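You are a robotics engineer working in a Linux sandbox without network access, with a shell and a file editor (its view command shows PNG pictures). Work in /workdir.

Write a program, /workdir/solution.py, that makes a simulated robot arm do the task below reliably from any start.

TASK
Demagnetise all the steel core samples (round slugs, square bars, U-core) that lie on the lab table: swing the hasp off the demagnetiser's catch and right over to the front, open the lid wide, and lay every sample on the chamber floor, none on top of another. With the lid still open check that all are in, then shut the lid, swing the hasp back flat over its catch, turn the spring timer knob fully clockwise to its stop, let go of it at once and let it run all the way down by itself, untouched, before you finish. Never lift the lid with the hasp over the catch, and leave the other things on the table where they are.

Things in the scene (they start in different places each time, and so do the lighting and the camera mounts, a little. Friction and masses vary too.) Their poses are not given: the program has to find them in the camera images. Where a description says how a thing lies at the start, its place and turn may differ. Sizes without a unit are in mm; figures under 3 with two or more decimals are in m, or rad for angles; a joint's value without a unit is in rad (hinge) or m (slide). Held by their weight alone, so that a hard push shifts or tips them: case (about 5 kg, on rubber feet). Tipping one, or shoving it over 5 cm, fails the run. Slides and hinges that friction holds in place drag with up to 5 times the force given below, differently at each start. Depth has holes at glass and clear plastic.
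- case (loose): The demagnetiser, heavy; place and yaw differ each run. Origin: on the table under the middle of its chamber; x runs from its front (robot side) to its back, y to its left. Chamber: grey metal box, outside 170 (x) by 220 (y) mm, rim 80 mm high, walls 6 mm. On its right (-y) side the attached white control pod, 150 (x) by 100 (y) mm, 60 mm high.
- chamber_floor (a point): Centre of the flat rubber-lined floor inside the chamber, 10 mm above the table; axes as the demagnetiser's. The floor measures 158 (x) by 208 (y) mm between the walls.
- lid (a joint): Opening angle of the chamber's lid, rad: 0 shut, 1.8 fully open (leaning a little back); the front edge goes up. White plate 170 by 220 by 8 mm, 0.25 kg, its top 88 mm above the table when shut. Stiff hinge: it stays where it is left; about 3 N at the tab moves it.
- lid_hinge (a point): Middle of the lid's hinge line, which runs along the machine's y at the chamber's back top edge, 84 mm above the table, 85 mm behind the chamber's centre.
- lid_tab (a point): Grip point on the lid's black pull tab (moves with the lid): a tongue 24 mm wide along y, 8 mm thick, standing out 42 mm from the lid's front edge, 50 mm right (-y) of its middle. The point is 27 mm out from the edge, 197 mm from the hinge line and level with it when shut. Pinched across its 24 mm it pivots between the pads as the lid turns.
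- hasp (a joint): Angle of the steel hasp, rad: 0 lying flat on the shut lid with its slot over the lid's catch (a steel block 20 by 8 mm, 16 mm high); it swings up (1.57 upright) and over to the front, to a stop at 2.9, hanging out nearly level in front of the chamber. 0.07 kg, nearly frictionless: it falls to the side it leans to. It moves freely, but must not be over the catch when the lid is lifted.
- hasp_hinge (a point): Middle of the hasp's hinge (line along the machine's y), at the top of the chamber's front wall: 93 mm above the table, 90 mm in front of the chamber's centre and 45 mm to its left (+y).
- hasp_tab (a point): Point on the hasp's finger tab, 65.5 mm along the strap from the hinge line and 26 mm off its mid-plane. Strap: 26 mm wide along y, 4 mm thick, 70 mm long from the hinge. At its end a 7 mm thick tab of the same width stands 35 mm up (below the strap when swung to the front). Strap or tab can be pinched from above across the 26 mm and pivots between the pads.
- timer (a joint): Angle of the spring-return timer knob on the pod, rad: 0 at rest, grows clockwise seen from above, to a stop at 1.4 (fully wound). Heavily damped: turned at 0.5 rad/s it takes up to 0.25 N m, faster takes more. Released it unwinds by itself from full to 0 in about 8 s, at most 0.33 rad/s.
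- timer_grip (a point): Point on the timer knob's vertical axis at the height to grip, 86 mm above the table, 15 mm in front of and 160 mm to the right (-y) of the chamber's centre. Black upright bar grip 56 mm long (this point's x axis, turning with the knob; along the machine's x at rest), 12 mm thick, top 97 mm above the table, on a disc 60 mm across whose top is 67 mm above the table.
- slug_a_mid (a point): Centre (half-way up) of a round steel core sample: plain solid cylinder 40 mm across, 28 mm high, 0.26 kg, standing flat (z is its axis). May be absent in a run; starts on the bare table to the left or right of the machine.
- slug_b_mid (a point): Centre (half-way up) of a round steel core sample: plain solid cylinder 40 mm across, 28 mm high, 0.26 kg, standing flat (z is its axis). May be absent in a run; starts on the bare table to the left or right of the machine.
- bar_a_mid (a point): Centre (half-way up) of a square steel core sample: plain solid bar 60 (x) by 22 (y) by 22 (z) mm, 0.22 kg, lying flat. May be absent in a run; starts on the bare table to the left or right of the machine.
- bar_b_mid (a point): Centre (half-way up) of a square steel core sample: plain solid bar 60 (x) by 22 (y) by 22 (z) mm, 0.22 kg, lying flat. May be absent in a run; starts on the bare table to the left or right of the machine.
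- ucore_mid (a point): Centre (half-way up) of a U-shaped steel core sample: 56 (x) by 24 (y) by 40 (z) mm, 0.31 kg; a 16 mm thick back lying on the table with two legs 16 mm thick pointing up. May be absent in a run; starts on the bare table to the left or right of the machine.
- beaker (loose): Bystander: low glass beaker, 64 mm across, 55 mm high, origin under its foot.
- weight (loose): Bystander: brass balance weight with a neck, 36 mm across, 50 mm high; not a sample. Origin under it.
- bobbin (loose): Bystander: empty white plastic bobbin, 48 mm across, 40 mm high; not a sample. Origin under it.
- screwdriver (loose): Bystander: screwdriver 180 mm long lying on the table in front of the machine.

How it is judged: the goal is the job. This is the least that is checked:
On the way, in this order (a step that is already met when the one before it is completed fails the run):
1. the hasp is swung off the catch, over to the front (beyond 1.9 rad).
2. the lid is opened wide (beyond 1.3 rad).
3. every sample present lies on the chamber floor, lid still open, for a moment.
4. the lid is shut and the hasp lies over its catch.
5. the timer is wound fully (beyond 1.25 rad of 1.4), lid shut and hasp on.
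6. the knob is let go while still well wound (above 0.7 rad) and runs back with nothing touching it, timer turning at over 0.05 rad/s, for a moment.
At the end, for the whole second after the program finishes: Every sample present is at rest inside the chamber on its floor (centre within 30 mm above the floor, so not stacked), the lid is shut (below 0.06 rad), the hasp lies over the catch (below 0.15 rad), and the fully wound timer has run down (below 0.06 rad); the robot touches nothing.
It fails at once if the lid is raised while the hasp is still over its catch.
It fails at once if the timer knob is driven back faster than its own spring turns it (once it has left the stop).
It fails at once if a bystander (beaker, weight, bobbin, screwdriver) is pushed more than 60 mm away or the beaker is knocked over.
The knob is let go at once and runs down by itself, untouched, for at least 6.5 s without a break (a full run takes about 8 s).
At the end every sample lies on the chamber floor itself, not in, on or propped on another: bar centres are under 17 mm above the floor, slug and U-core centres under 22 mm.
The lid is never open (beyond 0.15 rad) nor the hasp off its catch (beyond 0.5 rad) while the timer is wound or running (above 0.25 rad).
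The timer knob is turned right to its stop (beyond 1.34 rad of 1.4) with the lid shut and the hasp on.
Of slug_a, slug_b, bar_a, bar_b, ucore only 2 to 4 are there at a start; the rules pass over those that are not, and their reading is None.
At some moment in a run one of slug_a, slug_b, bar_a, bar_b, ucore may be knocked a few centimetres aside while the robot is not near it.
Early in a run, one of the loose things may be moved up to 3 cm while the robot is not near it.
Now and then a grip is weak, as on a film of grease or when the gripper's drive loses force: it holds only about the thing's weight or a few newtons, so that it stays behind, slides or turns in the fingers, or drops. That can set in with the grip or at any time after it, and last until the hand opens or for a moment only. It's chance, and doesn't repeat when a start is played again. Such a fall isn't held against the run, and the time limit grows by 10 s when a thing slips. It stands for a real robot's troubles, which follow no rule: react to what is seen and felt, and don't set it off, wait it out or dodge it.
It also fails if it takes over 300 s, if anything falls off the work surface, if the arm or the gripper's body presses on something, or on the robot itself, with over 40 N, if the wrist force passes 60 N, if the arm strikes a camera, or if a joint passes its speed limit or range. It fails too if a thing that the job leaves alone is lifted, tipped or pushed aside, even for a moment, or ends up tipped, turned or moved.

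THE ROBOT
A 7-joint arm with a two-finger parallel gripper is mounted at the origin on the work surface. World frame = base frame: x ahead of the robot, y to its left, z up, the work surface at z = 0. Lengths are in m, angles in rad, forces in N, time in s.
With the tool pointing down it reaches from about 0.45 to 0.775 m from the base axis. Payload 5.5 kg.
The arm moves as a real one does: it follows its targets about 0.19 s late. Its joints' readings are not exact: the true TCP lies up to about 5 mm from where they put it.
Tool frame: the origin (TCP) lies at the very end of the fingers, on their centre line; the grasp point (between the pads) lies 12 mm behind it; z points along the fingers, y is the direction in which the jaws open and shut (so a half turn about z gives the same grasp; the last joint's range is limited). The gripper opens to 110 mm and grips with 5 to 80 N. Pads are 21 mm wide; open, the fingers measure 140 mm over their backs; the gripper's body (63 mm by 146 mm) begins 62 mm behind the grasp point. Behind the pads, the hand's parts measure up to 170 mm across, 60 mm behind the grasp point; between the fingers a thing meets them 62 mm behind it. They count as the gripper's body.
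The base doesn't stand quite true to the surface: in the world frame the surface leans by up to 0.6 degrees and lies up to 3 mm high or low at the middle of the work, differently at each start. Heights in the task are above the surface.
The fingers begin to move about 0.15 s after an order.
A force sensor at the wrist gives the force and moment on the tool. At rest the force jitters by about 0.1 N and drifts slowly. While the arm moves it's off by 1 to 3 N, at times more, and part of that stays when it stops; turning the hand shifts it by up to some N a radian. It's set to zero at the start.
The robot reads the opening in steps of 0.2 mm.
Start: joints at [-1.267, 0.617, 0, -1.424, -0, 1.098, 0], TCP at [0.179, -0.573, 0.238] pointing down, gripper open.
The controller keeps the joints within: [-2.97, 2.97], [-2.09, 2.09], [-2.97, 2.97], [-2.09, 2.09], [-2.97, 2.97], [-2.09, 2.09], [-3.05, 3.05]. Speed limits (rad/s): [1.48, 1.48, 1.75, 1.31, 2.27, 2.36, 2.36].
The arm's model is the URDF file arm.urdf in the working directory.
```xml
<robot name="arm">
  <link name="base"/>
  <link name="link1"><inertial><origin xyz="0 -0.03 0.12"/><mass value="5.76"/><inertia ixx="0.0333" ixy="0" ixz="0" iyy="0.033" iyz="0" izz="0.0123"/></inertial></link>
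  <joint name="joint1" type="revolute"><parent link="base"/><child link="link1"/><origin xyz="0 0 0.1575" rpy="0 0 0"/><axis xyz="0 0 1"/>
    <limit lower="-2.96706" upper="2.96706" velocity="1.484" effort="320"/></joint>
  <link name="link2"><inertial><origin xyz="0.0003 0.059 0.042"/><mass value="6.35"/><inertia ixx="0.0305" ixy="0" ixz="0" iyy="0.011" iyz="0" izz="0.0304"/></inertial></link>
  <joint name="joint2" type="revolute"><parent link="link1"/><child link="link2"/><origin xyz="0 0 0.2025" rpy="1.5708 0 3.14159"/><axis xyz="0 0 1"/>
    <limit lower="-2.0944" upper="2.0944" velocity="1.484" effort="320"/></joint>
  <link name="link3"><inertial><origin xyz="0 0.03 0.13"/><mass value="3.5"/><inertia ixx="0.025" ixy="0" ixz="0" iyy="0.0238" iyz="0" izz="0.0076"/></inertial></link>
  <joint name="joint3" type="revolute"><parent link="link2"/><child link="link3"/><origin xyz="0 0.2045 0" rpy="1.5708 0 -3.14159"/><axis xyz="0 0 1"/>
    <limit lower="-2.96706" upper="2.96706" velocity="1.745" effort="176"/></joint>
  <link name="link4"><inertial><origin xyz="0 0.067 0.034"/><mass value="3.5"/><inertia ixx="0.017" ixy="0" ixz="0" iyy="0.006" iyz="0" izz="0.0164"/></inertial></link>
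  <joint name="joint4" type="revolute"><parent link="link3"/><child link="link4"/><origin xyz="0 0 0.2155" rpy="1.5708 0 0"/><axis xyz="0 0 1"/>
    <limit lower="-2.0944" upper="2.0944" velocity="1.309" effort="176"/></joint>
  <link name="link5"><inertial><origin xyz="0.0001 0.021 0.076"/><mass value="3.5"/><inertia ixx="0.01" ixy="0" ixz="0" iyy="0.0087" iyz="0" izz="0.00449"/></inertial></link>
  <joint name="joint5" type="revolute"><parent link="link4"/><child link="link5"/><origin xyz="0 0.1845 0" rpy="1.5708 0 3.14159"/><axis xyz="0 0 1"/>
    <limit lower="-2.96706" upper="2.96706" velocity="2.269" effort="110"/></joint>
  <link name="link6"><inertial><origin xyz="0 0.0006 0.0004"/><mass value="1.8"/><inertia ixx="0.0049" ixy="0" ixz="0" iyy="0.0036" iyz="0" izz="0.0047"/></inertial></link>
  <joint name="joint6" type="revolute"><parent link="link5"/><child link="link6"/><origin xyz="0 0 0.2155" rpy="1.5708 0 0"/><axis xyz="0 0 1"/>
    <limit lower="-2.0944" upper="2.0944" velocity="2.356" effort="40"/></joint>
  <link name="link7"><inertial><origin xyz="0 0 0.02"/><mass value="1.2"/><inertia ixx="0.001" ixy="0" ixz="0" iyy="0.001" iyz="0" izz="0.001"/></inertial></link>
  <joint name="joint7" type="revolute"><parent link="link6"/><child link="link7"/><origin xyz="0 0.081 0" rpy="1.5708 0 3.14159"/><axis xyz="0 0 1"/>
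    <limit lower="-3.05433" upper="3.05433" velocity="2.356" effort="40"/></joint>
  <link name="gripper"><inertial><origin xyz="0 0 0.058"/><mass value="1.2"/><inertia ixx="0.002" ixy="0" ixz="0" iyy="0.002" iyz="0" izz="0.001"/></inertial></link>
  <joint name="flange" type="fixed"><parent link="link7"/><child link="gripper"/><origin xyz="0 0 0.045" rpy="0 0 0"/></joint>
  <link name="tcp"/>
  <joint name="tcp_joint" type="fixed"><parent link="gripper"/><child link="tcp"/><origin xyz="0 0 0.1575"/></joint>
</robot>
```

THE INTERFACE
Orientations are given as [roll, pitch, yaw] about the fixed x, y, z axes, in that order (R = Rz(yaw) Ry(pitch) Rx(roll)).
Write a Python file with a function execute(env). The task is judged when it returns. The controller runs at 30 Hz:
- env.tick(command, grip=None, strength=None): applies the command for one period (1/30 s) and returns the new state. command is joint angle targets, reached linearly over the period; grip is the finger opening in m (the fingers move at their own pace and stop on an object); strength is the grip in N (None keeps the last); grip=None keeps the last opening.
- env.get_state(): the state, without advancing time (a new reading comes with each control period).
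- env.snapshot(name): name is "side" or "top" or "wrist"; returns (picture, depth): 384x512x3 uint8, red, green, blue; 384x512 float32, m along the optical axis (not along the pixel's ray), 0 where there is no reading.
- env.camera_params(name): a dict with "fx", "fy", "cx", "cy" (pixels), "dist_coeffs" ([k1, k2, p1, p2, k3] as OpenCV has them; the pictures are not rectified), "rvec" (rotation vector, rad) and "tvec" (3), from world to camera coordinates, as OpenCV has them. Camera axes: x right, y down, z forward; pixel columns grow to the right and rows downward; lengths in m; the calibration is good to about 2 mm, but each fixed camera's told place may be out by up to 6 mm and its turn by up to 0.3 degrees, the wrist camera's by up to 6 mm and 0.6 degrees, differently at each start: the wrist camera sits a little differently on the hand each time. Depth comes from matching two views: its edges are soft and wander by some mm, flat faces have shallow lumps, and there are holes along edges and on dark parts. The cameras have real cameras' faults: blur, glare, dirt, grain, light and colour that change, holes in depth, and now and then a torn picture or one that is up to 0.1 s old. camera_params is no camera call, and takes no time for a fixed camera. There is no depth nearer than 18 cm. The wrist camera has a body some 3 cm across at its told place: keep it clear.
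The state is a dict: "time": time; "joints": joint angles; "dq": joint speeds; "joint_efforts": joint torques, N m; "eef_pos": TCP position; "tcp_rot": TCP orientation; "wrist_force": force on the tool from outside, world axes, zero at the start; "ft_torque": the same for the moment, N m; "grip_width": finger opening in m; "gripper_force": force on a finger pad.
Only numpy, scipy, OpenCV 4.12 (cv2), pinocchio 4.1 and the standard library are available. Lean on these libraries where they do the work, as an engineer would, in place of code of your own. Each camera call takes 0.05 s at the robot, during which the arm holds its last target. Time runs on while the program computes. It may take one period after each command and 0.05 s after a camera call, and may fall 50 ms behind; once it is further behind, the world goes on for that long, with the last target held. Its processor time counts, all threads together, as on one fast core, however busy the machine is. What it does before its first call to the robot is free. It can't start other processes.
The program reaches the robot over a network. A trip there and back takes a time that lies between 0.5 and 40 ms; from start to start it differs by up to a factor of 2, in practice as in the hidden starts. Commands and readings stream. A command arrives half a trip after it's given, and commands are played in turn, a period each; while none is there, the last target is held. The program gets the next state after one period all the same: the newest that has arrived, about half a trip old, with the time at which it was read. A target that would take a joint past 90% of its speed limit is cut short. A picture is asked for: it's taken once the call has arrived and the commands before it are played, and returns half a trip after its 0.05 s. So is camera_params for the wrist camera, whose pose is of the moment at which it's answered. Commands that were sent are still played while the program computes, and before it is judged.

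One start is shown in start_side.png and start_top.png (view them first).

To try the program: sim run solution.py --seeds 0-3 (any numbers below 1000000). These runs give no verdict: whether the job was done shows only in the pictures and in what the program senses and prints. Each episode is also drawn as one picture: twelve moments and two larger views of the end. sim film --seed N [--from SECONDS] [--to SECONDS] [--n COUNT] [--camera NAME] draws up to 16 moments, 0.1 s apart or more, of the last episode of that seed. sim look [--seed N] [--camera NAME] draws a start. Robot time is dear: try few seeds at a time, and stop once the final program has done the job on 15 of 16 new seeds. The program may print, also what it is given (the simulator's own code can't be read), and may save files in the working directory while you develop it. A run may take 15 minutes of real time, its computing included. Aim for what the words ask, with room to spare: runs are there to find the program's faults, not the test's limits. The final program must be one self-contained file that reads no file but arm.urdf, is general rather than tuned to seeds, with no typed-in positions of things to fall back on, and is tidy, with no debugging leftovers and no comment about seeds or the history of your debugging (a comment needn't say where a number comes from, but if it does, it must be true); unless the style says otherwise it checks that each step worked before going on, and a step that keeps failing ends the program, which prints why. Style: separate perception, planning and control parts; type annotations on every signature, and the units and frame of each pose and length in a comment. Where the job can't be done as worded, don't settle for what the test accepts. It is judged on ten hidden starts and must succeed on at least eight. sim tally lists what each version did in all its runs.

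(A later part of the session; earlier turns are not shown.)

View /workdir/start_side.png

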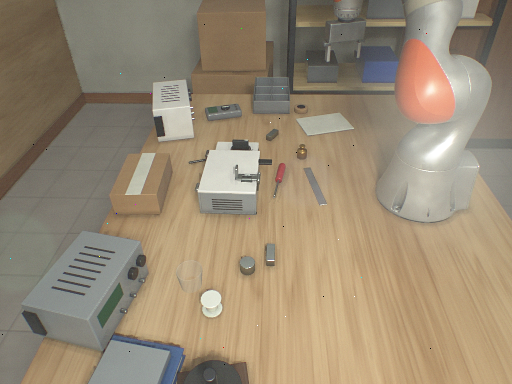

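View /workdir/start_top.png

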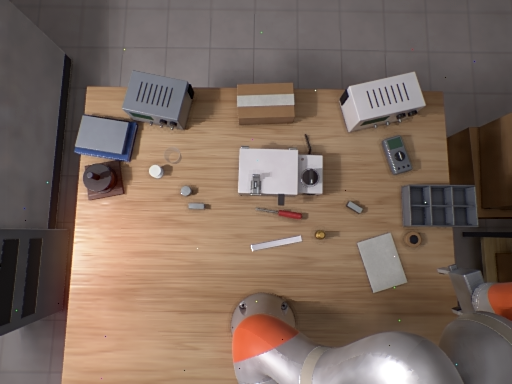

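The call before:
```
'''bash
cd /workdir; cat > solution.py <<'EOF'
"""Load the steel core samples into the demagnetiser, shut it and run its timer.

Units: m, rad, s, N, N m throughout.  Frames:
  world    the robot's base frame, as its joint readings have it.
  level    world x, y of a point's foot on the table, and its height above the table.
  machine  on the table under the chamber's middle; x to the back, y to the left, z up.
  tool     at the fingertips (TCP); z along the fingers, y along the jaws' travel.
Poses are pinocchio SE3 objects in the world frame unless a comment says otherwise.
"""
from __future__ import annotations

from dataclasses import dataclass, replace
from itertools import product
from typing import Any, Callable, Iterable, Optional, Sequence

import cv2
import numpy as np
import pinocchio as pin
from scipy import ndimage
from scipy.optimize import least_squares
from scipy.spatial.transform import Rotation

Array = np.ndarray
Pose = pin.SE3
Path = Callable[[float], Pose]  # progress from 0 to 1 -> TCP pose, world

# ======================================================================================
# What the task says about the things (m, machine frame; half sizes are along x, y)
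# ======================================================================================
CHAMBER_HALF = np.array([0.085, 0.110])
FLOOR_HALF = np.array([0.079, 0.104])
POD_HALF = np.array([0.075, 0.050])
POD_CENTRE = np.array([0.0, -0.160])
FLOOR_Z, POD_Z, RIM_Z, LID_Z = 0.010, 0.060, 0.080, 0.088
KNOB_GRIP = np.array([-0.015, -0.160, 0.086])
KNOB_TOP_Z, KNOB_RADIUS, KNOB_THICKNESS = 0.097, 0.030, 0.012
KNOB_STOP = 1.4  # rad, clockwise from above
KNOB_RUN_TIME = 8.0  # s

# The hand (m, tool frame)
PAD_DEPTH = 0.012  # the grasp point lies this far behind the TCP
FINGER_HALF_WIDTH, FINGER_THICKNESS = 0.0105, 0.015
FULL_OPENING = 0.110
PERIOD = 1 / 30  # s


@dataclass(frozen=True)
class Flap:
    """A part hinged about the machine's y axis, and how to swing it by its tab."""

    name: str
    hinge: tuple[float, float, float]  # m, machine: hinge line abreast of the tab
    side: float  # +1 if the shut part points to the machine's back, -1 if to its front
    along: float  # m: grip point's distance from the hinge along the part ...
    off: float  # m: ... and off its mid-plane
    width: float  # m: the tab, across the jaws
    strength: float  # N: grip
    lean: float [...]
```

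    z = view.points[..., 2]
    face = cv2.morphologyEx((np.abs(z - height) < 0.004).astype(np.uint8), cv2.MORPH_OPEN,
                            np.ones((5, 5)))
    rim = (face > 0) & (cv2.erode(face, np.ones((3, 3))) == 0)
    # The kernel is wide because stereo shadows lie beside the edges along the rows.
    lower = cv2.dilate((z < height - 0.015).astype(np.uint8), np.ones((9, 35)))
    return view.points[rim & (lower > 0)][:, :2]


def fit_machine(view: View, guess: Placement, lid_shut: bool) -> Optional[Placement]:
    """The machine's place refined on the outlines of pod and lid (or rim); None if they
    are not near the guess."""
    if lid_shut:
        chamber, half = step_edges(view, LID_Z), CHAMBER_HALF
    else:
        chamber = view.points[np.abs(view.points[..., 2] - RIM_Z + 0.002) < 0.004][::4, :2]
        chamber = chamber[guess.local(chamber)[:, 0] < FLOOR_HALF[0] - 0.01]
        half = (CHAMBER_HALF + FLOOR_HALF) / 2
    pod = step_edges(view, POD_Z)
    chamber = chamber[box_distance(guess.local(chamber), half) < 0.05]
    pod = pod[box_distance(guess.local(pod) - POD_CENTRE, POD_HALF) < 0.05]

    def misfit(p: Array) -> Array:
        """Distances (m) from the outlines; p = x, y, yaw, and how far depth swells edges."""
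        place = Placement(p[:2], p[2], view.table)
        return np.concatenate([box_distance(place.local(chamber), half) - p[3] * lid_shut,
                               box_distance(place.local(pod) - POD_CENTRE, POD_HALF) - p[3],
                               [5 * p[3]]])

    p = np.array([*guess.xy, guess.yaw, 0.0])
    for scale in (0.015, 0.004, 0.0015):  # m
        p = least_squares(misfit, p, loss="cauchy", f_scale=scale, x_scale=[1, 1, 10, 1]).x
    close = np.abs(misfit(p)) < 0.004
    if close.sum() < 250 or close.mean() < 0.5:
        return None
    return Placement(p[:2], float(p[2]), view.table)


def solve_mount(mount: Pose, hands: list[Pose], machines: list[Pose]) -> tuple[Pose, float]:
    """Correct the wrist camera's mount (tool frame) so that all views agree.

    hands are TCP poses, machines the machine's pose as seen from each with the given
    mount (world).  Also returns the largest disagreement that is left (m).
    """
    seen = [(hand * mount).inverse() * machine for hand, machine in zip(hands, machines)]

    def corrected(p: Array) -> Pose:
        """The mount shifted along and turned about the tool's x and y."""
        return Pose(pin.exp3(np.array([p[2], p[3], 0.0])) @ mount.rotation,
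                    mount.translation + [p[0], p[1], 0.0])

    def spread(p: Array) -> Array:
        """Per view: the machine's origin (m) and up vector (on a 1 m arm) less their means."""
        poses = [hand * corrected(p) * s for hand, s in zip(hands, seen)]
        rows = np.array([[*pose.translation, *pose.rotation[:2, 2]] for pose in poses])
        return (rows - rows.mean(axis=0)).ravel()

    fit = least_squares(spread, np.zeros(4))
    return corrected(fit.x), float(np.abs(fit.fun.reshape(-1, 5)[:, :3]).max())


def flap_angle(view: View, machine: Placement, flap: Flap) -> Optional[float]:
    """Opening angle (rad) of the lid or the hasp; None if too little of it is seen."""
    def from_hinge(points: Array) -> tuple[Array, Array]:
        """Distance (m) and angle (rad) about the hinge of points (m, machine)."""
        along, up = flap.side * (points[..., 0] - flap.hinge[0]), points[..., 2] - flap.hinge[2]
        return np.hypot(along, up), np.arctan2(up, along)

    points = machine.local(view.points[np.isfinite(view.points[..., 2])])
    radius, angle = from_hinge(points)
    y, z = points[:, 1], points[:, 2]
    if flap is LID:  # its right part, clear of the hasp
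        half_thickness = 0.004
        on_it = (y > -0.10) & (y < 0.01) & (z > RIM_Z + 0.004) & (radius > 0.09) & (radius < 0.18)
        on_it &= angle < 2.0
    else:  # the strap between its slot and its tab
        half_thickness = 0.002
        on_it = (np.abs(y - flap.hinge[1]) < 0.011) & (z > LID_Z + 0.004)
        on_it &= (radius > 0.049) & (radius < 0.059)
    if on_it.sum() < 20:
        return None
    face = float(np.median(angle[on_it]))
    eye = from_hinge(machine.pose.actInv(view.camera.translation))[1]
    return face - np.sign(eye - face) * half_thickness / float(np.median(radius[on_it]))


def knob_angle(view: View, machine: Placement) -> Optional[float]:
    """The timer's angle (rad, clockwise) from its bar grip; None if that is not seen."""
    points = machine.local(view.points[np.abs(view.points[..., 2] - KNOB_TOP_Z) < 0.006])
    xy = points[:, :2] - KNOB_GRIP[:2]
    xy = xy[np.linalg.norm(xy, axis=1) < KNOB_RADIUS + 0.005]
    if len(xy) < 100:
        return None
    spreads, axes = np.linalg.eigh(np.cov(xy.T))
    if spreads[1] < 4 * spreads[0]:
        return None
    return float((0.8 - np.arctan2(axes[1, 1], axes[0, 1])) % np.pi - 0.8)


def outline(xy: Array) -> tuple[Array, float, float, float]:
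    """Middle (m), long axis' direction (rad), length and width (m) of the box round points."""
    middle, (a, b), degrees = cv2.minAreaRect((xy * 1000).astype(np.float32))
    yaw = np.radians(degrees) + (0.0 if a >= b else np.pi / 2)
    return np.array(middle) / 1000, float(yaw), max(a, b) / 1000, min(a, b) / 1000


def steel_faces(view: View, where: Array, base: float) -> list[Array]:
    """Points (m, level) of each grey upward face that stands above base (m) within a mask
    and is seen whole."""
    raised = view.upward & where & (view.points[..., 2] > base + 0.009)
    labels, count = ndimage.label(cv2.morphologyEx(raised.astype(np.uint8), cv2.MORPH_OPEN,
                                                   np.ones((3, 3))))
    blind = cv2.morphologyEx(np.isnan(view.points[..., 2]).astype(np.uint8), cv2.MORPH_OPEN,
                             np.ones((60, 60)))  # what the hand hides
    blind[[0, -1]] = blind[:, [0, -1]] = 1
    cut = np.unique(labels[cv2.dilate(blind, np.ones((5, 5))) > 0])
    saturation = cv2.cvtColor(cv2.blur(view.colour, (3, 3)), cv2.COLOR_RGB2HSV)[..., 1]
    faces = []
    for label, box in enumerate(ndimage.find_objects(labels, count), start=1):
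        mask = labels[box] == label
        if label not in cut and mask.sum() >= 25 and np.median(saturation[box][mask]) < 130:
            faces.append(view.points[box][mask])
    return faces


def find_samples(view: View, where: Array, base: float) -> list[Sample]:
    """The steel pieces within a pixel mask, on a surface base (m) above the table.

    Grey faces of a sample's size that match no resting pose come back as not known.
    """
    faces = steel_faces(view, where, base)
    legs = [f for f in faces if abs(np.median(f[:, 2]) - base - UCORE.height) < 0.003
            and outline(f[:, :2])[2] < 0.032]
    for first, second in product(legs, repeat=2):  # a U-core shows two legs and a valley
        gap = np.linalg.norm(first[:, :2].mean(axis=0) - second[:, :2].mean(axis=0))
        if abs(gap - 0.040) < 0.005 and sum(f is first or f is second for f in faces) == 2:
            both = np.vstack([first, second])
            middle = both[:, :2].mean(axis=0)
            faces = [f for f in faces
                     if np.linalg.norm(f[:, :2].mean(axis=0) - middle) > 0.027] + [both]
    samples = []
    for face in faces:
        middle, yaw, length, width = outline(face[:, :2])
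        height = float(np.percentile(face[:, 2], 75)) - base
        misfits = [max(abs(length - s.length) / 0.008, abs(width - s.width) / 0.008,
                       abs(height - s.height) / 0.003) for s in SHAPES]
        shape = SHAPES[int(np.argmin(misfits))]
        if shape.round:
            middle = np.array(cv2.minEnclosingCircle((face[:, :2] * 1000).astype(np.float32))[0])
            middle = middle / 1000
        if min(misfits) < 1:
            samples.append(Sample(shape, Placement(middle, yaw, view.table), base))
        elif 0.018 < length < 0.09 and width > 0.011 and height < 0.09:
            odd = Shape("piece lying askew", length, width, height, lying=False)
            samples.append(Sample(odd, Placement(middle, yaw, view.table), base, known=False))
    return samples


def off_machine(points: Array, machine: Placement) -> Array:
    """Mask of the points (m, level) that are not part of the machine."""
    local = machine.local(points)
    xy, z = local[..., :2], local[..., 2]
    distance = np.minimum(box_distance(xy, CHAMBER_HALF), box_distance(xy - POD_CENTRE, POD_HALF))
    overhang = (z > 0.065) & (np.abs(xy[..., 1]) < CHAMBER_HALF[1] + 0.01) & (distance < 0.09)
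    return (distance > 0.004) & ~overhang


def samples_on_table(view: View, machine: Placement) -> list[Sample]:
    """The steel pieces that a view shows on the table."""
    return find_samples(view, off_machine(view.points, machine), 0.0)


def samples_in_chamber(view: View, machine: Placement) -> list[Sample]:
    """The steel pieces that a view shows in the open chamber."""
    inside = box_distance(machine.local(view.points[..., :2]), FLOOR_HALF) < -0.002
    return find_samples(view, inside, FLOOR_Z)


def standing_things(view: View, machine: Placement) -> Array:
    """Top points (m, level) of all that stands on the table or the chamber's floor."""
    points = view.points[view.upward & (view.points[..., 2] > 0.007)]
    inside = box_distance(machine.local(points[:, :2]), FLOOR_HALF) < -0.004
    return points[off_machine(points, machine) | (inside & (points[:, 2] > FLOOR_Z + 0.007))]


def glass(view: View, machine: Placement) -> Array:
    """Points (m, level) that stand in for the beaker, which shows as a hole in the depth."""
    return np.zeros((0, 3))


# ======================================================================================
# Planning
# ======================================================================================
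class Kinematics:
    """The arm's model.  Joint 3 stays at zero, which keeps the elbow up."""

    LIMITS = np.array([2.97, 2.09, 2.97, 2.09, 2.97, 2.09, 3.05]) - 0.03  # rad
    FREE = [0, 1, 3, 4, 5, 6]

    def __init__(self) -> None:
        self.model = pin.buildModelFromUrdf("arm.urdf")
        self.data = self.model.createData()
        self.tcp = self.model.getFrameId("tcp")

    def forward(self, q: Array) -> Pose:
        """TCP pose (world) at joint angles (rad)."""
        pin.framesForwardKinematics(self.model, self.data, q)
        return self.data.oMf[self.tcp].copy()

    def inverse(self, goal: Pose, q: Array) -> Array:
        """Joint angles (rad) near q that put the TCP at a pose (world)."""
        q = q.copy()
        for _ in range(50):
            error = pin.log6(self.forward(q).actInv(goal)).vector
            if np.linalg.norm(error) < 1e-5:
                if np.all(np.abs(q) < self.LIMITS):
                    return q
                break
            jacobian = pin.computeFrameJacobian(self.model, self.data, q, self.tcp)[:, self.FREE]
            step = np.linalg.lstsq(jacobian, error, rcond=1e-3)[0]
            q[self.FREE] += step * min(1.0, 0.3 / np.abs(step).max())
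        raise JobError(f"the arm cannot reach {goal.translation.round(3)}")


DOWN = pin.utils.rotate("y", np.pi)
MAX_TWIST = 2.93  # rad: hand's yaw off the arm's bearing that the last joint allows


def to_polar(pose: Pose) -> Array:
    """A TCP pose (world) as radius (m), bearing, z (m), yaw less bearing, pitch, roll."""
    x, y, z = pose.translation
    yaw, pitch, roll = Rotation.from_matrix(pose.rotation @ DOWN.T).as_euler("ZYX")
    bearing = np.arctan2(y, x)
    return np.array([np.hypot(x, y), bearing, z, wrap(yaw - bearing), pitch, roll])


def from_polar(p: Sequence[float]) -> Pose:
    """The inverse of to_polar."""
    return Pose(pin.rpy.rpyToMatrix(p[5], p[4], p[3] + p[1]) @ DOWN,
                np.array([p[0] * np.cos(p[1]), p[0] * np.sin(p[1]), p[2]]))


def between(start: Pose, goal: Pose) -> Path:
    """The direct path between TCP poses (world); it curves round the robot's base."""
    a, b = to_polar(start), to_polar(goal)
    return lambda s: from_polar(a + s * (b - a))


def raised(pose: Pose, rise: float) -> Pose:
    """A pose (world) moved up by rise (m)."""
    return Pose(pose.rotation, pose.translation + [0.0, 0.0, rise])


def backed(pose: Pose, distance: float) -> Pose:
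    """A TCP pose (world) drawn back along the fingers by a distance (m)."""
    return pose * Pose(np.eye(3), np.array([0.0, 0.0, -distance]))


def within_reach(pose: Pose) -> Pose:
    """A downward TCP pose (world) shifted radially into the arm's comfortable range."""
    p = to_polar(pose)
    p[0] = np.clip(p[0], 0.44, np.sqrt(0.795**2 - (p[2] - 0.077)**2))
    return from_polar(p)


def pinch_pose(machine: Placement, flap: Flap, angle: float) -> Pose:
    """TCP pose (world) that has a flap's tab between the pads at an opening angle (rad)."""
    return backed(machine.hand(flap.tab(angle), tilt=flap.lean * angle), -PAD_DEPTH)


def box_points(low: Sequence[float], high: Sequence[float], step: float) -> Array:
    """A grid of points (m) that fills a box, its faces included."""
    axes = [np.linspace(a, b, int(np.ceil((b - a) / step)) + 1) for a, b in zip(low, high)]
    return np.stack(np.meshgrid(*axes), axis=-1).reshape(-1, len(axes))


def disc_points(radius: float, step: float) -> Array:
    """Points (m) that fill a centred disc, its rim included."""
    xy = box_points([-radius] * 2, [radius] * 2, step)
    return xy * (radius / np.maximum(np.linalg.norm(xy, axis=1), radius))[:, None]


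def machine_points(lid: float) -> Array:
    """Points (m, machine) on top of the machine, its lid at an angle and its hasp open."""
    step = 0.0014
    walls = box_points([*-CHAMBER_HALF, RIM_Z], [*CHAMBER_HALF, RIM_Z], step)
    plate = np.vstack([box_points([-0.005, -0.11, -0.005], [0.170, 0.11, -0.005], step),
                       box_points([0.170, -0.062, -0.005], [0.212, -0.038, -0.005], step),
                       box_points([0.170, -0.11, -0.005], [0.170, 0.11, 0.005], step)])
    plate[:, ::2] = plate[:, ::2] @ rot2(lid).T * [LID.side, 1] + LID.hinge[::2]
    return np.vstack([
        walls[box_distance(walls[:, :2], FLOOR_HALF) >= 0], plate,
        box_points([0.079, -0.11, 0.091], [0.091, 0.11, 0.091], step),  # lid's knuckles
        box_points([*POD_CENTRE - POD_HALF, POD_Z], [*POD_CENTRE + POD_HALF, POD_Z], step),
        box_points([*KNOB_GRIP[:2] - KNOB_RADIUS, 0.067], [*KNOB_GRIP[:2] + KNOB_RADIUS, 0.067], step),
        box_points([-0.043, -0.166, KNOB_TOP_Z], [0.013, -0.154, KNOB_TOP_Z], step),
        box_points([-0.096, 0.024, 0.099], [-0.084, 0.066, 0.099], step),  # hasp's hinge
        box_points([-0.168, 0.032, 0.112], [-0.096, 0.058, 0.112], step)])  # hasp


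Part = tuple[Array, float]  # footprint (m, x to the camera's side, y along the jaws) and
#                             its underside's height above the TCP (m)


def hand_parts(opening: float, camera: Array) -> list[Part]:
    """The downward hand at a jaw opening (m), its camera at a place (m, tool)."""
    finger = box_points([-FINGER_HALF_WIDTH, opening / 2],
                        [FINGER_HALF_WIDTH, opening / 2 + FINGER_THICKNESS], 0.005)
    body = max(0.073, opening / 2 + 0.030)
    return [(np.vstack([finger, -finger]), 0.0),
            (box_points([-0.0315, -body], [0.0315, body], 0.010), 0.072),
            (disc_points(0.020, 0.010) + [-camera[0], camera[1]], -camera[2] - 0.020),
            (disc_points(0.055, 0.020), 0.150), (disc_points(0.080, 0.025), 0.215)]  # wrist


class Obstacles:
    """A height map (level frame) of what the hand must keep clear of."""

    CELL = 0.002  # m
    LOW = np.array([0.0, -0.85])  # m, level
    SHAPE = (530, 850)  # cells
    HEADROOM = 0.003  # m: least gap when passing over something

    def __init__(self, points: Array) -> None:
        self.heights = np.zeros(self.SHAPE, np.float32)
        np.maximum.at(self.heights, self._cells(points[:, :2]), points[:, 2].astype(np.float32))
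        self._distances: dict[int, Array] = {}

    def _cells(self, xy: Array) -> tuple[Array, Array]:
        """Cell indices of points (m, level)."""
        index = np.rint((xy - self.LOW) / self.CELL).astype(np.int32)
        return index[..., 0].clip(0, self.SHAPE[0] - 1), index[..., 1].clip(0, self.SHAPE[1] - 1)

    def clearance(self, parts: Iterable[Part], xy: Array, z: float, yaw: float) -> Array:
        """Sideways room (m) of parts for each TCP place xy (n x 2; m, level) at height z."""
        room = np.full(len(xy), np.inf)
        for footprint, underside in parts:
            level = max(int(round((z + underside - self.HEADROOM) * 1000)), 0)  # mm
            if level not in self._distances:
                free = (self.heights <= level / 1000).astype(np.uint8)
                self._distances[level] = cv2.distanceTransform(free, cv2.DIST_L2, 5).clip(max=100)
            cells = self._cells(xy[:, None] + footprint @ rot2(yaw).T)
            room = np.minimum(room, self._distances[level][cells].min(axis=1) * self.CELL)
        return room


@dataclass(frozen=True)
class Grasp:
    """How the hand holds a sample."""

    sample: Sample
    offset: Array  # m, the sample's frame: TCP from its middle
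    yaw: float  # rad, the sample's frame
    height: float  # m: TCP above the sample's underside
    span: float  # m: the sample across the jaws
    opening: float  # m: the jaws on the way in
    room: float  # m: the hand's clearance

    @property
    def pose(self) -> Pose:
        """TCP pose, world."""
        return self.sample.place.hand([*self.offset, self.sample.base + self.height], self.yaw)

    @property
    def load(self) -> Part:
        """The held sample as a part of the hand."""
        shape = self.sample.shape
        half = np.array([shape.length, shape.width]) / 2
        xy = disc_points(half[0], 0.005) if shape.round else box_points(-half, half, 0.005)
        return (xy - self.offset) @ rot2(self.yaw), -self.height


def plan_grasp(sample: Sample, obstacles: Obstacles, camera: Array, machine: Placement) -> Grasp:
    """The best grasp: enough room first, then central, deep and with little wrist turning."""
    shape, place = sample.shape, sample.place
    bearing = np.arctan2(place.xy[1], place.xy[0])
    deep = max(0.006, shape.height - (0.034 if sample.known else 0.020))  # m
    best = (-np.inf, None)
    for turn, rise, slack in product(range(0, 360, 15 if shape.round else 90),
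                                     (0.0, 0.003, 0.006), (0.020, 0.014, 0.009)):
        yaw = np.radians(turn)
        if abs(wrap(place.yaw + yaw - bearing)) > MAX_TWIST:
            continue
        lengthwise = not shape.round and turn % 180 == 90
        span = shape.length if lengthwise else shape.width
        shifts = np.array([0.0] if shape.round or lengthwise else [0.0, -0.008, 0.008])  # m
        offsets = np.column_stack([shifts, np.zeros_like(shifts)])
        rooms = obstacles.clearance(hand_parts(span + slack, camera), place.level(offsets),
                                    sample.base + deep + rise, place.yaw + yaw)
        scores = (np.minimum(rooms, 0.006) + 0.3 * np.minimum(rooms, 0.016)
                  + 0.25 * slack - 0.15 * rise - 0.2 * np.abs(shifts) - 0.002 * lengthwise
                  - 0.0004 * abs(wrap(place.yaw + yaw - machine.yaw))) - (rooms == 0)
        i = int(np.argmax(scores))
        if scores[i] > best[0]:
            best = (scores[i], Grasp(sample, offsets[i], yaw, deep + rise, span, span + slack,
                                     float(rooms[i])))
    return best[1]


RELEASE_SLACK = 0.009  # m: how much wider than the sample the jaws open in the chamber


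def plan_drop_off(grasp: Grasp, obstacles: Obstacles, camera: Array, machine: Placement) -> Pose:
    """TCP pose (world) that lays the held sample on a free spot of the chamber's floor.

    Of the spots with enough room, the one nearest a front corner leaves most for the rest.
    """
    spots = box_points(-FLOOR_HALF + 0.025, FLOOR_HALF - 0.025, 0.004)  # m, machine
    xy = machine.level(spots)
    bearings = np.arctan2(xy[:, 1], xy[:, 0])
    parts = hand_parts(grasp.span + RELEASE_SLACK, camera) + [grasp.load]
    best = (-np.inf, 0.0, None)
    for degrees in (0, 90, -90, 180, 170, -170, 160, -160, 30, -30, 60, -60):
        yaw = np.radians(degrees)
        rooms = obstacles.clearance(parts, xy, FLOOR_Z + grasp.height, machine.yaw + yaw)
        rooms[np.abs(wrap(machine.yaw + yaw - bearings)) > MAX_TWIST] = 0
        scores = (np.minimum(rooms, 0.010) + 0.02 * (np.abs(spots[:, 1]) - spots[:, 0])
                  - 0.0005 * abs(yaw) - 0.001 * (degrees % 90 != 0))
        i = int(np.argmax(scores))
        if scores[i] > best[0]:
            best = (scores[i], rooms[i], machine.hand([*spots[i], FLOOR_Z + grasp.height], yaw))
    if best[1] < 0.003:
        raise JobError(f"no room is left in the chamber for the {grasp.sample.shape.name}")
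    return best[2]


HIGH_Z = 0.36  # m, world: the TCP passes over everything, the open lid included


def plan_route(start: Pose, goal: Pose, parts: list[Part], obstacles: Obstacles,
               machine: Placement) -> list[Pose]:
    """Waypoints (TCP, world) to the goal: direct, round the open lid's side, or over it."""
    z = max(start.translation[2], goal.translation[2])

    def at(pose: Pose, height: float) -> Pose:
        """The pose at another height (m, world)."""
        return raised(pose, height - pose.translation[2])

    def room(route: list[Pose]) -> float:
        """Least clearance (m) along the level stretches of a route."""
        steps = [to_polar(between(a, b)(s)) for a, b in zip(route, route[1:])
                 for s in np.linspace(0, 1, 25)]
        return min(obstacles.clearance(parts, p[0] * np.array([[np.cos(p[1]), np.sin(p[1])]]),
                                       z - 0.005, p[1] + p[3])[0] for p in steps)

    ends = [at(start, z), at(goal, z)]
    routes = [ends]
    outer = max(ends, key=lambda end: abs(machine.pose.actInv(end.translation)[1]))
    side = np.sign(machine.pose.actInv(outer.translation)[1])
    for x, y, end in product((-0.04, -0.09), (0.15, 0.22), ends):
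        via = to_polar(machine.hand([x, side * y, z]))
        via[2:] = to_polar(end)[2:]
        routes.append([ends[0], within_reach(from_polar(via)), ends[1]])
    enough = min(0.02, 0.8 * room([ends[0]] * 2), 0.8 * room([ends[1]] * 2))
    for route in routes:
        if room(route) >= max(enough, 0.005):
            return route + [goal]
    return [within_reach(at(start, HIGH_Z)), within_reach(at(goal, HIGH_Z)), goal]


# ======================================================================================
# Control
# ======================================================================================
class Arm:
    """Moves arm and gripper, a period at a time."""

    JOINT_SHARE = 0.65  # of the joints' speed limits, at the peak of a move
    OVERLOAD = 30.0  # N: a free move is given up at this force
    YIELD = 0.0003  # m/s per N: how fast the hand gives way to a force
    FORCE_NOISE = 2.5  # N: forces below this are not given way to

    def __init__(self, env: Any, kinematics: Kinematics) -> None:
        self.env, self.kinematics = env, kinematics
        self.state = env.get_state()
        self.q = np.array(self.state["joints"], dtype=float)  # rad: the last target
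        self.opening, self.strength = FULL_OPENING, 20.0  # m, N: the last orders
        self.force_zero, self.torque_zero = np.zeros(3), np.zeros(3)  # N, N m, world
        self.given = np.zeros(3)  # m, world: how far the hand has given way

    @property
    def target(self) -> Pose:
        """The TCP pose last commanded, world."""
        return self.kinematics.forward(self.q)

    @property
    def pose(self) -> Pose:
        """The TCP pose as read, world."""
        return self.kinematics.forward(np.array(self.state["joints"], dtype=float))

    @property
    def force(self) -> Array:
        """Outside force on the tool since the last tare (N, world)."""
        return np.asarray(self.state["wrist_force"]) - self.force_zero

    @property
    def torque(self) -> Array:
        """Outside moment on the tool since the last tare (N m, world)."""
        return np.asarray(self.state["ft_torque"]) - self.torque_zero

    @property
    def width(self) -> float:
        """The jaws' opening as read (m)."""
        return float(self.state["grip_width"])

    @property
    def time(self) -> float:
        """Time of the last reading (s)."""
        return float(self.state["time"])

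    def tare(self) -> None:
        """Take the present force and moment as zero."""
        self.force_zero = np.array(self.state["wrist_force"], dtype=float)
        self.torque_zero = np.array(self.state["ft_torque"], dtype=float)

    def tick(self, pose: Optional[Pose] = None) -> None:
        """Command a TCP pose (world), or the last one, for a period."""
        if pose is not None:
            self.q = self.kinematics.inverse(pose, self.q)
        self.state = self.env.tick(self.q, self.opening, self.strength)

    def wait(self, seconds: float) -> None:
        """Hold still."""
        for _ in range(round(seconds / PERIOD)):
            self.tick()

    def settle(self) -> None:
        """Wait until the arm has caught up with its target and stands still."""
        self.wait(0.2)
        for _ in range(30):
            if np.abs(self.state["dq"]).max() < 0.006:
                break
            self.tick()

    def give_way(self, free: Optional[Array] = None) -> None:
        """Give way for a period to the force, but not along the direction free (world)."""
        force = self.force
        if free is not None:
            force = force - free * (force @ free)
        size = np.linalg.norm(force)
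        if size > self.FORCE_NOISE:
            self.given = self.given + force * (1 - self.FORCE_NOISE / size) * self.YIELD * PERIOD

    def yielded(self, pose: Pose) -> Pose:
        """A pose (world) shifted by as much as the hand has given way."""
        return Pose(pose.rotation, pose.translation + self.given)

    def progress(self, path: Path, seconds: float) -> Array:
        """Smooth progress along a path, per period; slower than asked if the joints need it."""
        count, joints = 12, [self.q]
        for s in np.linspace(0, 1, count + 1)[1:]:
            joints.append(self.kinematics.inverse(path(s), joints[-1]))
        rates = np.abs(np.diff(joints, axis=0)) * count / self.kinematics.model.velocityLimit
        seconds = max(seconds, np.pi / 2 * rates.max() / self.JOINT_SHARE)
        return (1 - np.cos(np.linspace(0, np.pi, int(seconds / PERIOD) + 2)[1:])) / 2

    def move(self, goal: Pose, speed: float = 0.30,
             until: Optional[Callable[[], bool]] = None) -> bool:
        """Move the TCP to a pose (world) at a mean speed (m/s).  False if until() cut it short."""
        start = self.target
        distance = np.linalg.norm(goal.translation - start.translation)
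        if distance < 0.001 and np.allclose(goal.rotation, start.rotation, atol=0.003):
            return True
        path = between(start, goal)
        before = self.force
        for s in self.progress(path, 0.3 + distance / speed):
            self.tick(path(s))
            if np.linalg.norm(self.force - before) > self.OVERLOAD:
                self.halt()
                raise JobError("the hand ran into something")
            if until is not None and until():
                return False
        return True

    def halt(self) -> None:
        """Take the target back to where the lagging arm really is."""
        path = between(self.target, self.pose)
        for s in self.progress(path, 0.05):
            self.tick(path(s))

    def feel_down(self, depth: float, speed: float, force: float) -> Optional[Pose]:
        """Lower the TCP by up to depth (m) at speed (m/s) until something holds it up with a
        force (N).  Returns the TCP pose (world) at that moment, None if nothing did."""
        start = self.target
        self.tare()
        for drop in np.arange(0, depth + 0.25 * speed, speed * PERIOD):
            self.tick(raised(start, -min(drop, depth)))
            if self.force[2] > force:
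                touched = self.pose
                self.halt()
                return touched
        return None

    def set_jaws(self, opening: float, strength: Optional[float] = None) -> None:
        """Order a jaw opening (m) and strength (N) without waiting for it."""
        self.opening = opening
        self.strength = self.strength if strength is None else strength

    def await_jaws(self, yielding: bool = False) -> None:
        """Wait until the fingers have stopped, giving way meanwhile if asked to."""
        start, widths = Pose(self.target.rotation, self.target.translation - self.given), []
        for _ in range(90):
            if yielding:
                self.give_way()
            self.tick(self.yielded(start))
            widths.append(self.width)
            arrived = abs(self.width - self.opening) < 0.001
            if arrived or (len(widths) > 10 and np.ptp(widths[-5:]) < 0.0003):
                return

    def pinch(self, strength: float) -> None:
        """Close on a fixed part gently, centre on it, then grip with a strength (N)."""
        self.tare()
        self.given = np.zeros(3)
        self.set_jaws(0.0, 10.0)
        self.await_jaws(yielding=True)
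        self.set_jaws(0.0, strength)
        self.await_jaws(yielding=True)


# ======================================================================================
# The job
# ======================================================================================
class Job:
    """The steps in their order, each checked and tried again if it did not work."""

    TRIES = 4
    CARRY_Z = 0.125  # m: a carried sample's underside above the table

    def __init__(self, env: Any, kinematics: Kinematics) -> None:
        self.arm = Arm(env, kinematics)
        self.top, self.wrist = Camera(env, "top"), Camera(env, "wrist")
        self.mount = self.arm.pose.inverse() * self.wrist.told_pose  # camera, tool frame
        self.machine = find_machine(self.top.look(self.top.told_pose))
        self.lid = 0.0  # rad, as last seen
        self.tall = np.zeros((0, 3))  # m, level: tall things seen on the table
        self.contents = np.zeros((0, 3))  # m, level: tops of what lies in the chamber

    def say(self, text: str) -> None:
        """Report progress."""
        print(f"[{self.arm.time:5.1f} s] {text}")

    def run(self) -> None:
        """Do the whole job."""
        self.calibrate_sideways()
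        self.calibrate_height()
        self.set_hasp(opened=True)
        self.set_lid(opened=True)
        self.load_samples()
        self.set_lid(opened=False)
        self.set_hasp(opened=False)
        self.run_timer()

    # ---- looking ----------------------------------------------------------------------
    def look(self) -> View:
        """A wrist view from where the hand is, once it is still and open."""
        self.arm.set_jaws(FULL_OPENING)
        self.arm.settle()
        self.arm.await_jaws()
        return self.wrist.look(self.arm.pose * self.mount)

    def go(self, goal: Pose) -> None:
        """Take the empty hand from a free place to another (TCP pose, world)."""
        self.arm.set_jaws(FULL_OPENING)
        route = [goal]
        if self.lid > 0.2:
            route = plan_route(self.arm.target, goal, self.parts(FULL_OPENING),
                               self.obstacles(), self.machine)
        for pose in route:
            self.arm.move(pose)

    def parts(self, opening: float) -> list[Part]:
        """The hand's parts at a jaw opening (m)."""
        return hand_parts(opening, self.mount.translation)

    def obstacles(self, *more: Array) -> Obstacles:
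        """The map of the machine, the tall things and more points (m, level)."""
        return Obstacles(np.vstack([self.machine.level(machine_points(self.lid)),
                                    self.tall, *more]))

    def look_at_machine(self, pose: Pose) -> View:
        """Look from a TCP pose (world) and bring the machine's place up to date."""
        self.go(within_reach(pose))
        for attempt in range(self.TRIES):
            view = self.look()
            shut = self.lid < 0.05
            guess = find_machine(view) if shut and attempt else self.machine
            machine = fit_machine(view, guess, shut)
            if machine is not None:
                self.machine = machine
                return view
        raise JobError("the demagnetiser's outline cannot be made out")

    def close_up(self, y: float = 0.0) -> View:
        """Look at the machine from low above the line y (m, machine)."""
        return self.look_at_machine(self.machine.hand([-0.05, y, 0.26]))

    def measure(self, reading: Callable[[View, Placement], Optional[float]], view: View,
                what: str) -> float:
        """An angle (rad) read from a view, or from further ones taken a little aside."""
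        for attempt in range(self.TRIES):
            angle = reading(view, self.machine)
            if angle is not None:
                return angle
            aside = np.array([0.02, 0.02, 0.0]) * (-1, 2, -2, 1)[attempt]  # m, tool
            self.arm.move(within_reach(self.arm.target * Pose(np.eye(3), aside)))
            view = self.look()
        raise JobError(f"the {what} cannot be made out")

    def measure_flap(self, flap: Flap, view: View) -> float:
        """A flap's opening angle (rad), starting with a view."""
        return self.measure(lambda v, machine: flap_angle(v, machine, flap), view, flap.name)

    # ---- calibration ------------------------------------------------------------------
    def calibrate_sideways(self) -> None:
        """Find the wrist camera's true mount by viewing the machine at three hand yaws.

        The views disagree if the machine is moved meanwhile; they are then taken again.
        """
        yaws = [np.pi / 2, 0.0, -np.pi / 2]
        for _ in range(self.TRIES):
            above, hands, machines = self.machine, [], []
            for yaw in yaws:
                self.look_at_machine(above.hand([0.0, -0.01, 0.37], yaw))
                hands.append(self.arm.pose)
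                machines.append(self.machine.pose)
            mount, disagreement = solve_mount(self.mount, hands, machines)
            shift = np.linalg.norm(mount.translation - self.mount.translation)
            if disagreement < 0.0015 and shift < 0.012:
                self.mount = mount
                self.say(f"camera mount corrected by {shift * 1000:.1f} mm, "
                         f"views agree to {disagreement * 1000:.1f} mm")
                return
            yaws.reverse()
        raise JobError("the wrist camera's views keep disagreeing")

    def calibrate_height(self) -> None:
        """Correct the camera's place along the fingers by touching the shut lid."""
        self.close_up()
        spot = self.machine.hand([0.0, -0.03, LID_Z])
        self.arm.set_jaws(0.04)
        self.arm.move(raised(spot, 0.013))
        self.arm.settle()
        touched = self.arm.feel_down(0.026, 0.008, 3.0)
        if touched is None:
            raise JobError("the lid is not where it was seen")
        error = touched.translation[2] - spot.translation[2]  # m
        self.mount = Pose(self.mount.rotation, self.mount.translation - [0.0, 0.0, error])
        self.say(f"camera height corrected by {error * 1000:.1f} mm")
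        self.arm.move(raised(spot, 0.07))

    # ---- hasp and lid -----------------------------------------------------------------
    def swing(self, flap: Flap, start: float, end: float) -> None:
        """Pinch a flap's tab at one angle, lead it to another (rad) and let go."""
        arm, machine = self.arm, self.machine
        grip = pinch_pose(machine, flap, start)
        arm.set_jaws(flap.width + 0.026)
        arm.move(backed(grip, 0.06))
        arm.move(grip, 0.10)
        arm.settle()
        arm.pinch(flap.strength)

        def path(s: float) -> Pose:
            """TCP pose (world) along the swing."""
            return pinch_pose(machine, flap, start + s * (end - start))

        for s in arm.progress(path, 0.5 + abs(end - start) / flap.rate):
            if abs(arm.width - flap.width) > 0.005:
                self.say(f"the {flap.name} slipped from the fingers")
                break
            if np.linalg.norm(arm.force) > arm.OVERLOAD:
                self.say(f"the {flap.name} does not go further")
                arm.halt()
                break
            angle = start + s * (end - start)
            ahead = machine.pose.rotation @ (flap.tab(angle + 0.01) - flap.tab(angle - 0.01))
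            arm.give_way(free=ahead / np.linalg.norm(ahead))
            arm.tick(arm.yielded(path(s)))
        arm.settle()
        arm.set_jaws(flap.width + 0.026)
        arm.await_jaws()
        arm.move(backed(arm.target, 0.07))

    def set_hasp(self, opened: bool) -> None:
        """Swing the hasp over to the front, or back onto its catch."""
        for attempt in range(self.TRIES + 1):
            view = self.look_at_machine(self.machine.hand([-0.08, 0.02, 0.26]))
            angle = self.measure_flap(HASP, view)
            self.say(f"hasp at {angle:.2f} rad")
            if (angle > 2.6) if opened else (angle < 0.08):
                return
            if attempt < self.TRIES:
                self.swing(HASP, angle, HASP_OPEN if opened else 0.03)
        raise JobError("the hasp will not " + ("open" if opened else "lie on its catch"))

    def check_lid(self) -> None:
        """Measure the lid's angle from high above."""
        overview = within_reach(self.machine.hand([-0.01, -0.04, 0.37], np.pi / 2))
        here = self.arm.target
        if here.translation[2] < HIGH_Z - 0.05:
            self.arm.move(within_reach(raised(here, HIGH_Z - 0.03 - here.translation[2])))
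        self.arm.set_jaws(FULL_OPENING)
        self.arm.move(overview)
        self.lid = self.measure_flap(LID, self.look())
        self.say(f"lid at {self.lid:.2f} rad")

    def set_lid(self, opened: bool) -> None:
        """Open the lid wide, or shut it."""
        if not opened:
            self.check_lid()
        for _ in range(self.TRIES):
            if self.lid > 0.2:
                above = backed(pinch_pose(self.machine, LID, self.lid), 0.06)
                self.arm.move(raised(above, max(HIGH_Z - above.translation[2], 0.0)))
            self.swing(LID, self.lid, LID_OPEN if opened else -0.005)
            self.check_lid()
            if (self.lid > 1.66) if opened else (self.lid < 0.02):
                return
        raise JobError("the lid will not " + ("open wide" if opened else "shut"))

    # ---- samples ----------------------------------------------------------------------
    def survey(self) -> list[Sample]:
        """Sweep the camera over the table within reach; the steel pieces seen on it."""
        bearings = np.radians([-58, -39, -20, 0, 20, 39, 58])
        if to_polar(self.arm.target)[1] > 0:
            bearings = bearings[::-1]
        found, tall = [], []
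        for bearing in bearings:
            self.go(from_polar([0.60, bearing, HIGH_Z, np.pi / 2, 0.0, 0.0]))
            view = self.look()
            things = standing_things(view, self.machine)
            tall.append(things[(things[:, 2] > 0.065) & off_machine(things, self.machine)])
            found += samples_on_table(view, self.machine)
        self.tall = np.vstack(tall)
        samples: list[Sample] = []
        for sample in sorted(found, key=lambda s: not s.known):
            reachable = 0.40 < np.linalg.norm(sample.place.xy) < 0.80
            if reachable and all(np.linalg.norm(sample.place.xy - s.place.xy) > 0.022
                                 for s in samples):
                samples.append(sample)
        return samples

    def inspect_chamber(self) -> tuple[list[Sample], View]:
        """Look into the open chamber: the pieces in it, and the view."""
        view = self.close_up()
        things = standing_things(view, self.machine)
        self.contents = things[~off_machine(things, self.machine)]
        return samples_in_chamber(view, self.machine), view

    def find_again(self, sample: Sample) -> Optional[tuple[Sample, View]]:
        """Look closely where a sample was; it may have been knocked aside since."""
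        for _ in range(3):
            x, y = sample.place.xy
            self.go(within_reach(from_polar([np.hypot(x, y) - 0.03, np.arctan2(y, x), 0.19,
                                             0.0, 0.0, 0.0])))
            view = self.look()
            seen = [s for s in samples_on_table(view, self.machine) if s.known or not sample.known]
            if not seen:
                return None
            nearest = min(seen, key=lambda s: np.linalg.norm(s.place.xy - (x, y)))
            if np.linalg.norm(nearest.place.xy - (x, y)) < 0.015:
                return nearest, view
            sample = nearest
        return None

    def transfer(self, sample: Sample, view: View) -> bool:
        """Pick up a sample shown in a view and lay it in the chamber.  False if it was lost."""
        arm, name, camera = self.arm, sample.shape.name, self.mount.translation

        def others(points: Array) -> Array:
            """The points (m, level) that are not on the sample itself."""
            half = np.array([sample.shape.length, sample.shape.width]) / 2
            return points[box_distance(sample.place.local(points[:, :2]), half) > 0.005]

        around = self.obstacles(others(standing_things(view, self.machine)),
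                                glass(view, self.machine))
        grasp = plan_grasp(sample, around, camera, self.machine)
        if grasp.room < 0.002:
            self.say(f"no room to grasp the {name}")
            return False
        drop_off = plan_drop_off(grasp, self.obstacles(others(self.contents)), camera, self.machine)
        self.say(f"picking the {name}, {grasp.room * 1000:.0f} mm of room")
        hover = raised(grasp.pose, self.CARRY_Z - sample.base)
        for pose in plan_route(arm.target, hover, self.parts(FULL_OPENING), around, self.machine):
            arm.set_jaws(grasp.opening)
            arm.move(pose)
        arm.await_jaws()
        arm.move(raised(grasp.pose, sample.shape.height - grasp.height + 0.006), 0.20)
        arm.settle()
        arm.tare()
        if not arm.move(grasp.pose, 0.04, until=lambda: arm.force[2] > 8):
            self.say(f"the fingers met something on the way to the {name}")
            arm.move(hover, 0.15)
            return False
        arm.settle()
        arm.set_jaws(0.0, 45.0)
        arm.await_jaws()
        held = arm.width  # m

        def lost() -> bool:
            """Whether the jaws have closed on nothing."""
            return arm.width < max(held - 0.008, 0.010)

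        route = plan_route(hover, raised(drop_off, self.CARRY_Z - FLOOR_Z),
                           self.parts(held) + [grasp.load], around, self.machine)
        carried = not lost() and all(arm.move(pose, 0.20, until=lost) for pose in route)
        if carried:
            carried = arm.move(raised(drop_off, 0.008), 0.10, until=lost)
        if carried:
            arm.settle()
            carried = arm.feel_down(0.016, 0.008, 4.0) is not None and not lost()
        if not carried:
            self.say(f"the {name} slipped from the fingers")
        arm.set_jaws(held + RELEASE_SLACK, 20.0)
        arm.await_jaws()
        here = arm.target
        arm.move(raised(here, max(self.CARRY_Z + 0.01 - here.translation[2], 0.0)), 0.20)
        return carried

    def load_samples(self) -> None:
        """Bring all samples into the chamber, and check that they are in and lie flat."""
        waiting = [s for s in self.survey() if s.known]
        self.say("on the table: " + ", ".join(s.shape.name for s in waiting))
        self.inspect_chamber()
        for sample in waiting:
            seen = self.find_again(sample)
            if seen is not None:
                self.transfer(*seen)
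                inside, _ = self.inspect_chamber()
                self.say("in the chamber: " + ", ".join(s.shape.name for s in inside))

    # ---- timer ------------------------------------------------------------------------
    def wind_timer(self) -> bool:
        """Turn the knob clockwise and let go at once.  True if the stop was felt."""
        arm, machine = self.arm, self.machine
        point = KNOB_GRIP - [0.0, 0.0, PAD_DEPTH - 0.002]  # m, machine
        grip = machine.hand(point)
        arm.set_jaws(KNOB_THICKNESS + 0.024)
        arm.move(backed(grip, 0.05))
        arm.move(grip, 0.10)
        arm.settle()
        arm.pinch(50.0)
        angle, at_stop = 0.0, False
        while angle < KNOB_STOP + 0.12 and not at_stop:
            rate = np.interp(angle, [0.0, 0.05, 1.2, 1.35], [0.15, 0.5, 0.5, 0.2])  # rad/s
            angle += rate * PERIOD
            arm.give_way()
            arm.tick(arm.yielded(machine.hand(point, -angle)))
            at_stop = angle > KNOB_STOP - 0.05 and arm.torque[2] > 0.55
        arm.set_jaws(KNOB_THICKNESS + 0.036)
        arm.wait(0.3)
        arm.move(raised(arm.target, 0.05))
        return at_stop

    def run_timer(self) -> None:
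        """Wind the timer and watch it run down."""
        self.close_up(y=-0.10)
        at_stop = self.wind_timer()
        self.say(f"stop {at_stop}")
        self.go(self.machine.hand([-0.05, -0.15, 0.20], -0.7))
        for _ in range(12):
            angle = self.measure(knob_angle, self.look(), "timer knob")
            self.say(f"timer at {angle:.2f}")
            self.arm.wait(0.4)


KINEMATICS = Kinematics()


def execute(env: Any) -> None:
    """Do the job; if a step keeps failing, say why and stop."""
    try:
        Job(env, KINEMATICS).run()
        print("Done: the samples are demagnetised.")
    except JobError as error:
        print(f"Stopped: {error}.")
EOF
cat > dev/run.py <<'EOF'
import sys, pickle, os, traceback, numpy as np
sys.path.insert(0,'/workdir'); sys.dont_write_bytecode=True
import solution as S
class Rec:
    def __init__(s,env): s.e=env; s.log=[]; s.snaps=[]
    def tick(s,q,g=None,st=None):
        r=s.e.tick(q,g,st); s.log.append((np.array(q),g,st,r)); return r
    def get_state(s): return s.e.get_state()
    def camera_params(s,n): return s.e.camera_params(n)
    def snapshot(s,n):
        r=s.e.snapshot(n); s.last=r; return r
def execute(env, hook=None):
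    r=Rec(env)
    look=S.Camera.look
    def l(self,pose):
        v=look(self,pose); s=env.get_state()
        m=getattr(J[0],'machine',None) if J else None
        r.snaps.append(dict(name=self.name,im=r.last[0],d=r.last[1],pose=pose.homogeneous.copy(),t=s['time'],m=None if m is None else (m.xy,m.yaw),lid=J[0].lid if J else 0)); return v
    S.Camera.look=l; J=[]
    cams={n:env.camera_params(n) for n in ('top','wrist')}
    try:
        J.append(S.Job(r,S.KINEMATICS)); print('machine',J[0].machine.xy.round(3),round(J[0].machine.yaw,2))
        if hook: hook(J[0],r)
        J[0].run(); print('DONE')
    except Exception: print(traceback.format_exc()[-900:])
    S.Camera.look=look
    name='dev/data/run_%d.pkl'%int(abs(cams['top']['tvec'][0])*1e7%1e5); print(name)
    pickle.dump(dict(log=r.log,snaps=r.snaps,cams=cams),open(name,'wb'))
EOF
time sim run dev/run.py --seeds 4
```

```text
seed 4: stopped at 82.50 s: the force at the wrist passed 60 N (82.5 s, 1.64 s of it while the program computed)
  peaks (forces smoothed over 0.04 s; joint_speed as a share of its limit): {'wrist_N': 62.42, 'joint_speed': 0.63}
  printed:
    machine [0.57 0.14] -0.16
    [ 13.6 s] camera mount corrected by 1.8 mm, views agree to 0.1 mm
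    [ 18.7 s] camera height corrected by 3.9 mm
    [ 20.5 s] hasp at 0.00 rad
    [ 29.4 s] hasp at 2.89 rad
    [ 41.4 s] lid at 1.71 rad
    [ 53.5 s] on the table: slug on its side, bar, bar, U-core
    [ 61.7 s] picking the bar, 27 mm of room
    [ 75.2 s] in the chamber: bar
    [ 77.3 s] picking the bar, 8 mm of room
    Traceback (most recent call last):
      File "/workdir/dev/run.py", line 24, in execute
        J[0].run(); print('DONE')
        ~~~~~~~~^^
      File "/workdir/solution.py", line 930, in run
        self.load_samples()
        ~~~~~~~~~~~~~~~~~^^
      File "/workdir/solution.py", line 1209, in load_samples
        self.transfer(*seen)
        ~~~~~~~~~~~~~^^^^^^^
      File "/workdir/solution.py", line 1172, in transfer
        if not arm.move(grasp.pose, 0.04, until=lambda: arm.force[2] > 8):
               ~~~~~~~~^^^^^^^^^^^^^^^^^^^^^^^^^^^^^^^^^^^^^^^^^^^^^^^^^^
      File "/workdir/solution.py", line 851, in move
        raise JobError("the hand ran into something")
    solution.JobError: the hand ran into something
    
    dev/data/run_47688.pkl
seed 4 drawn, picture: /workdir/pics/film_2_4.png
1 run

real	1m11.710s
user	0m0.029s
sys	0m0.017s
```

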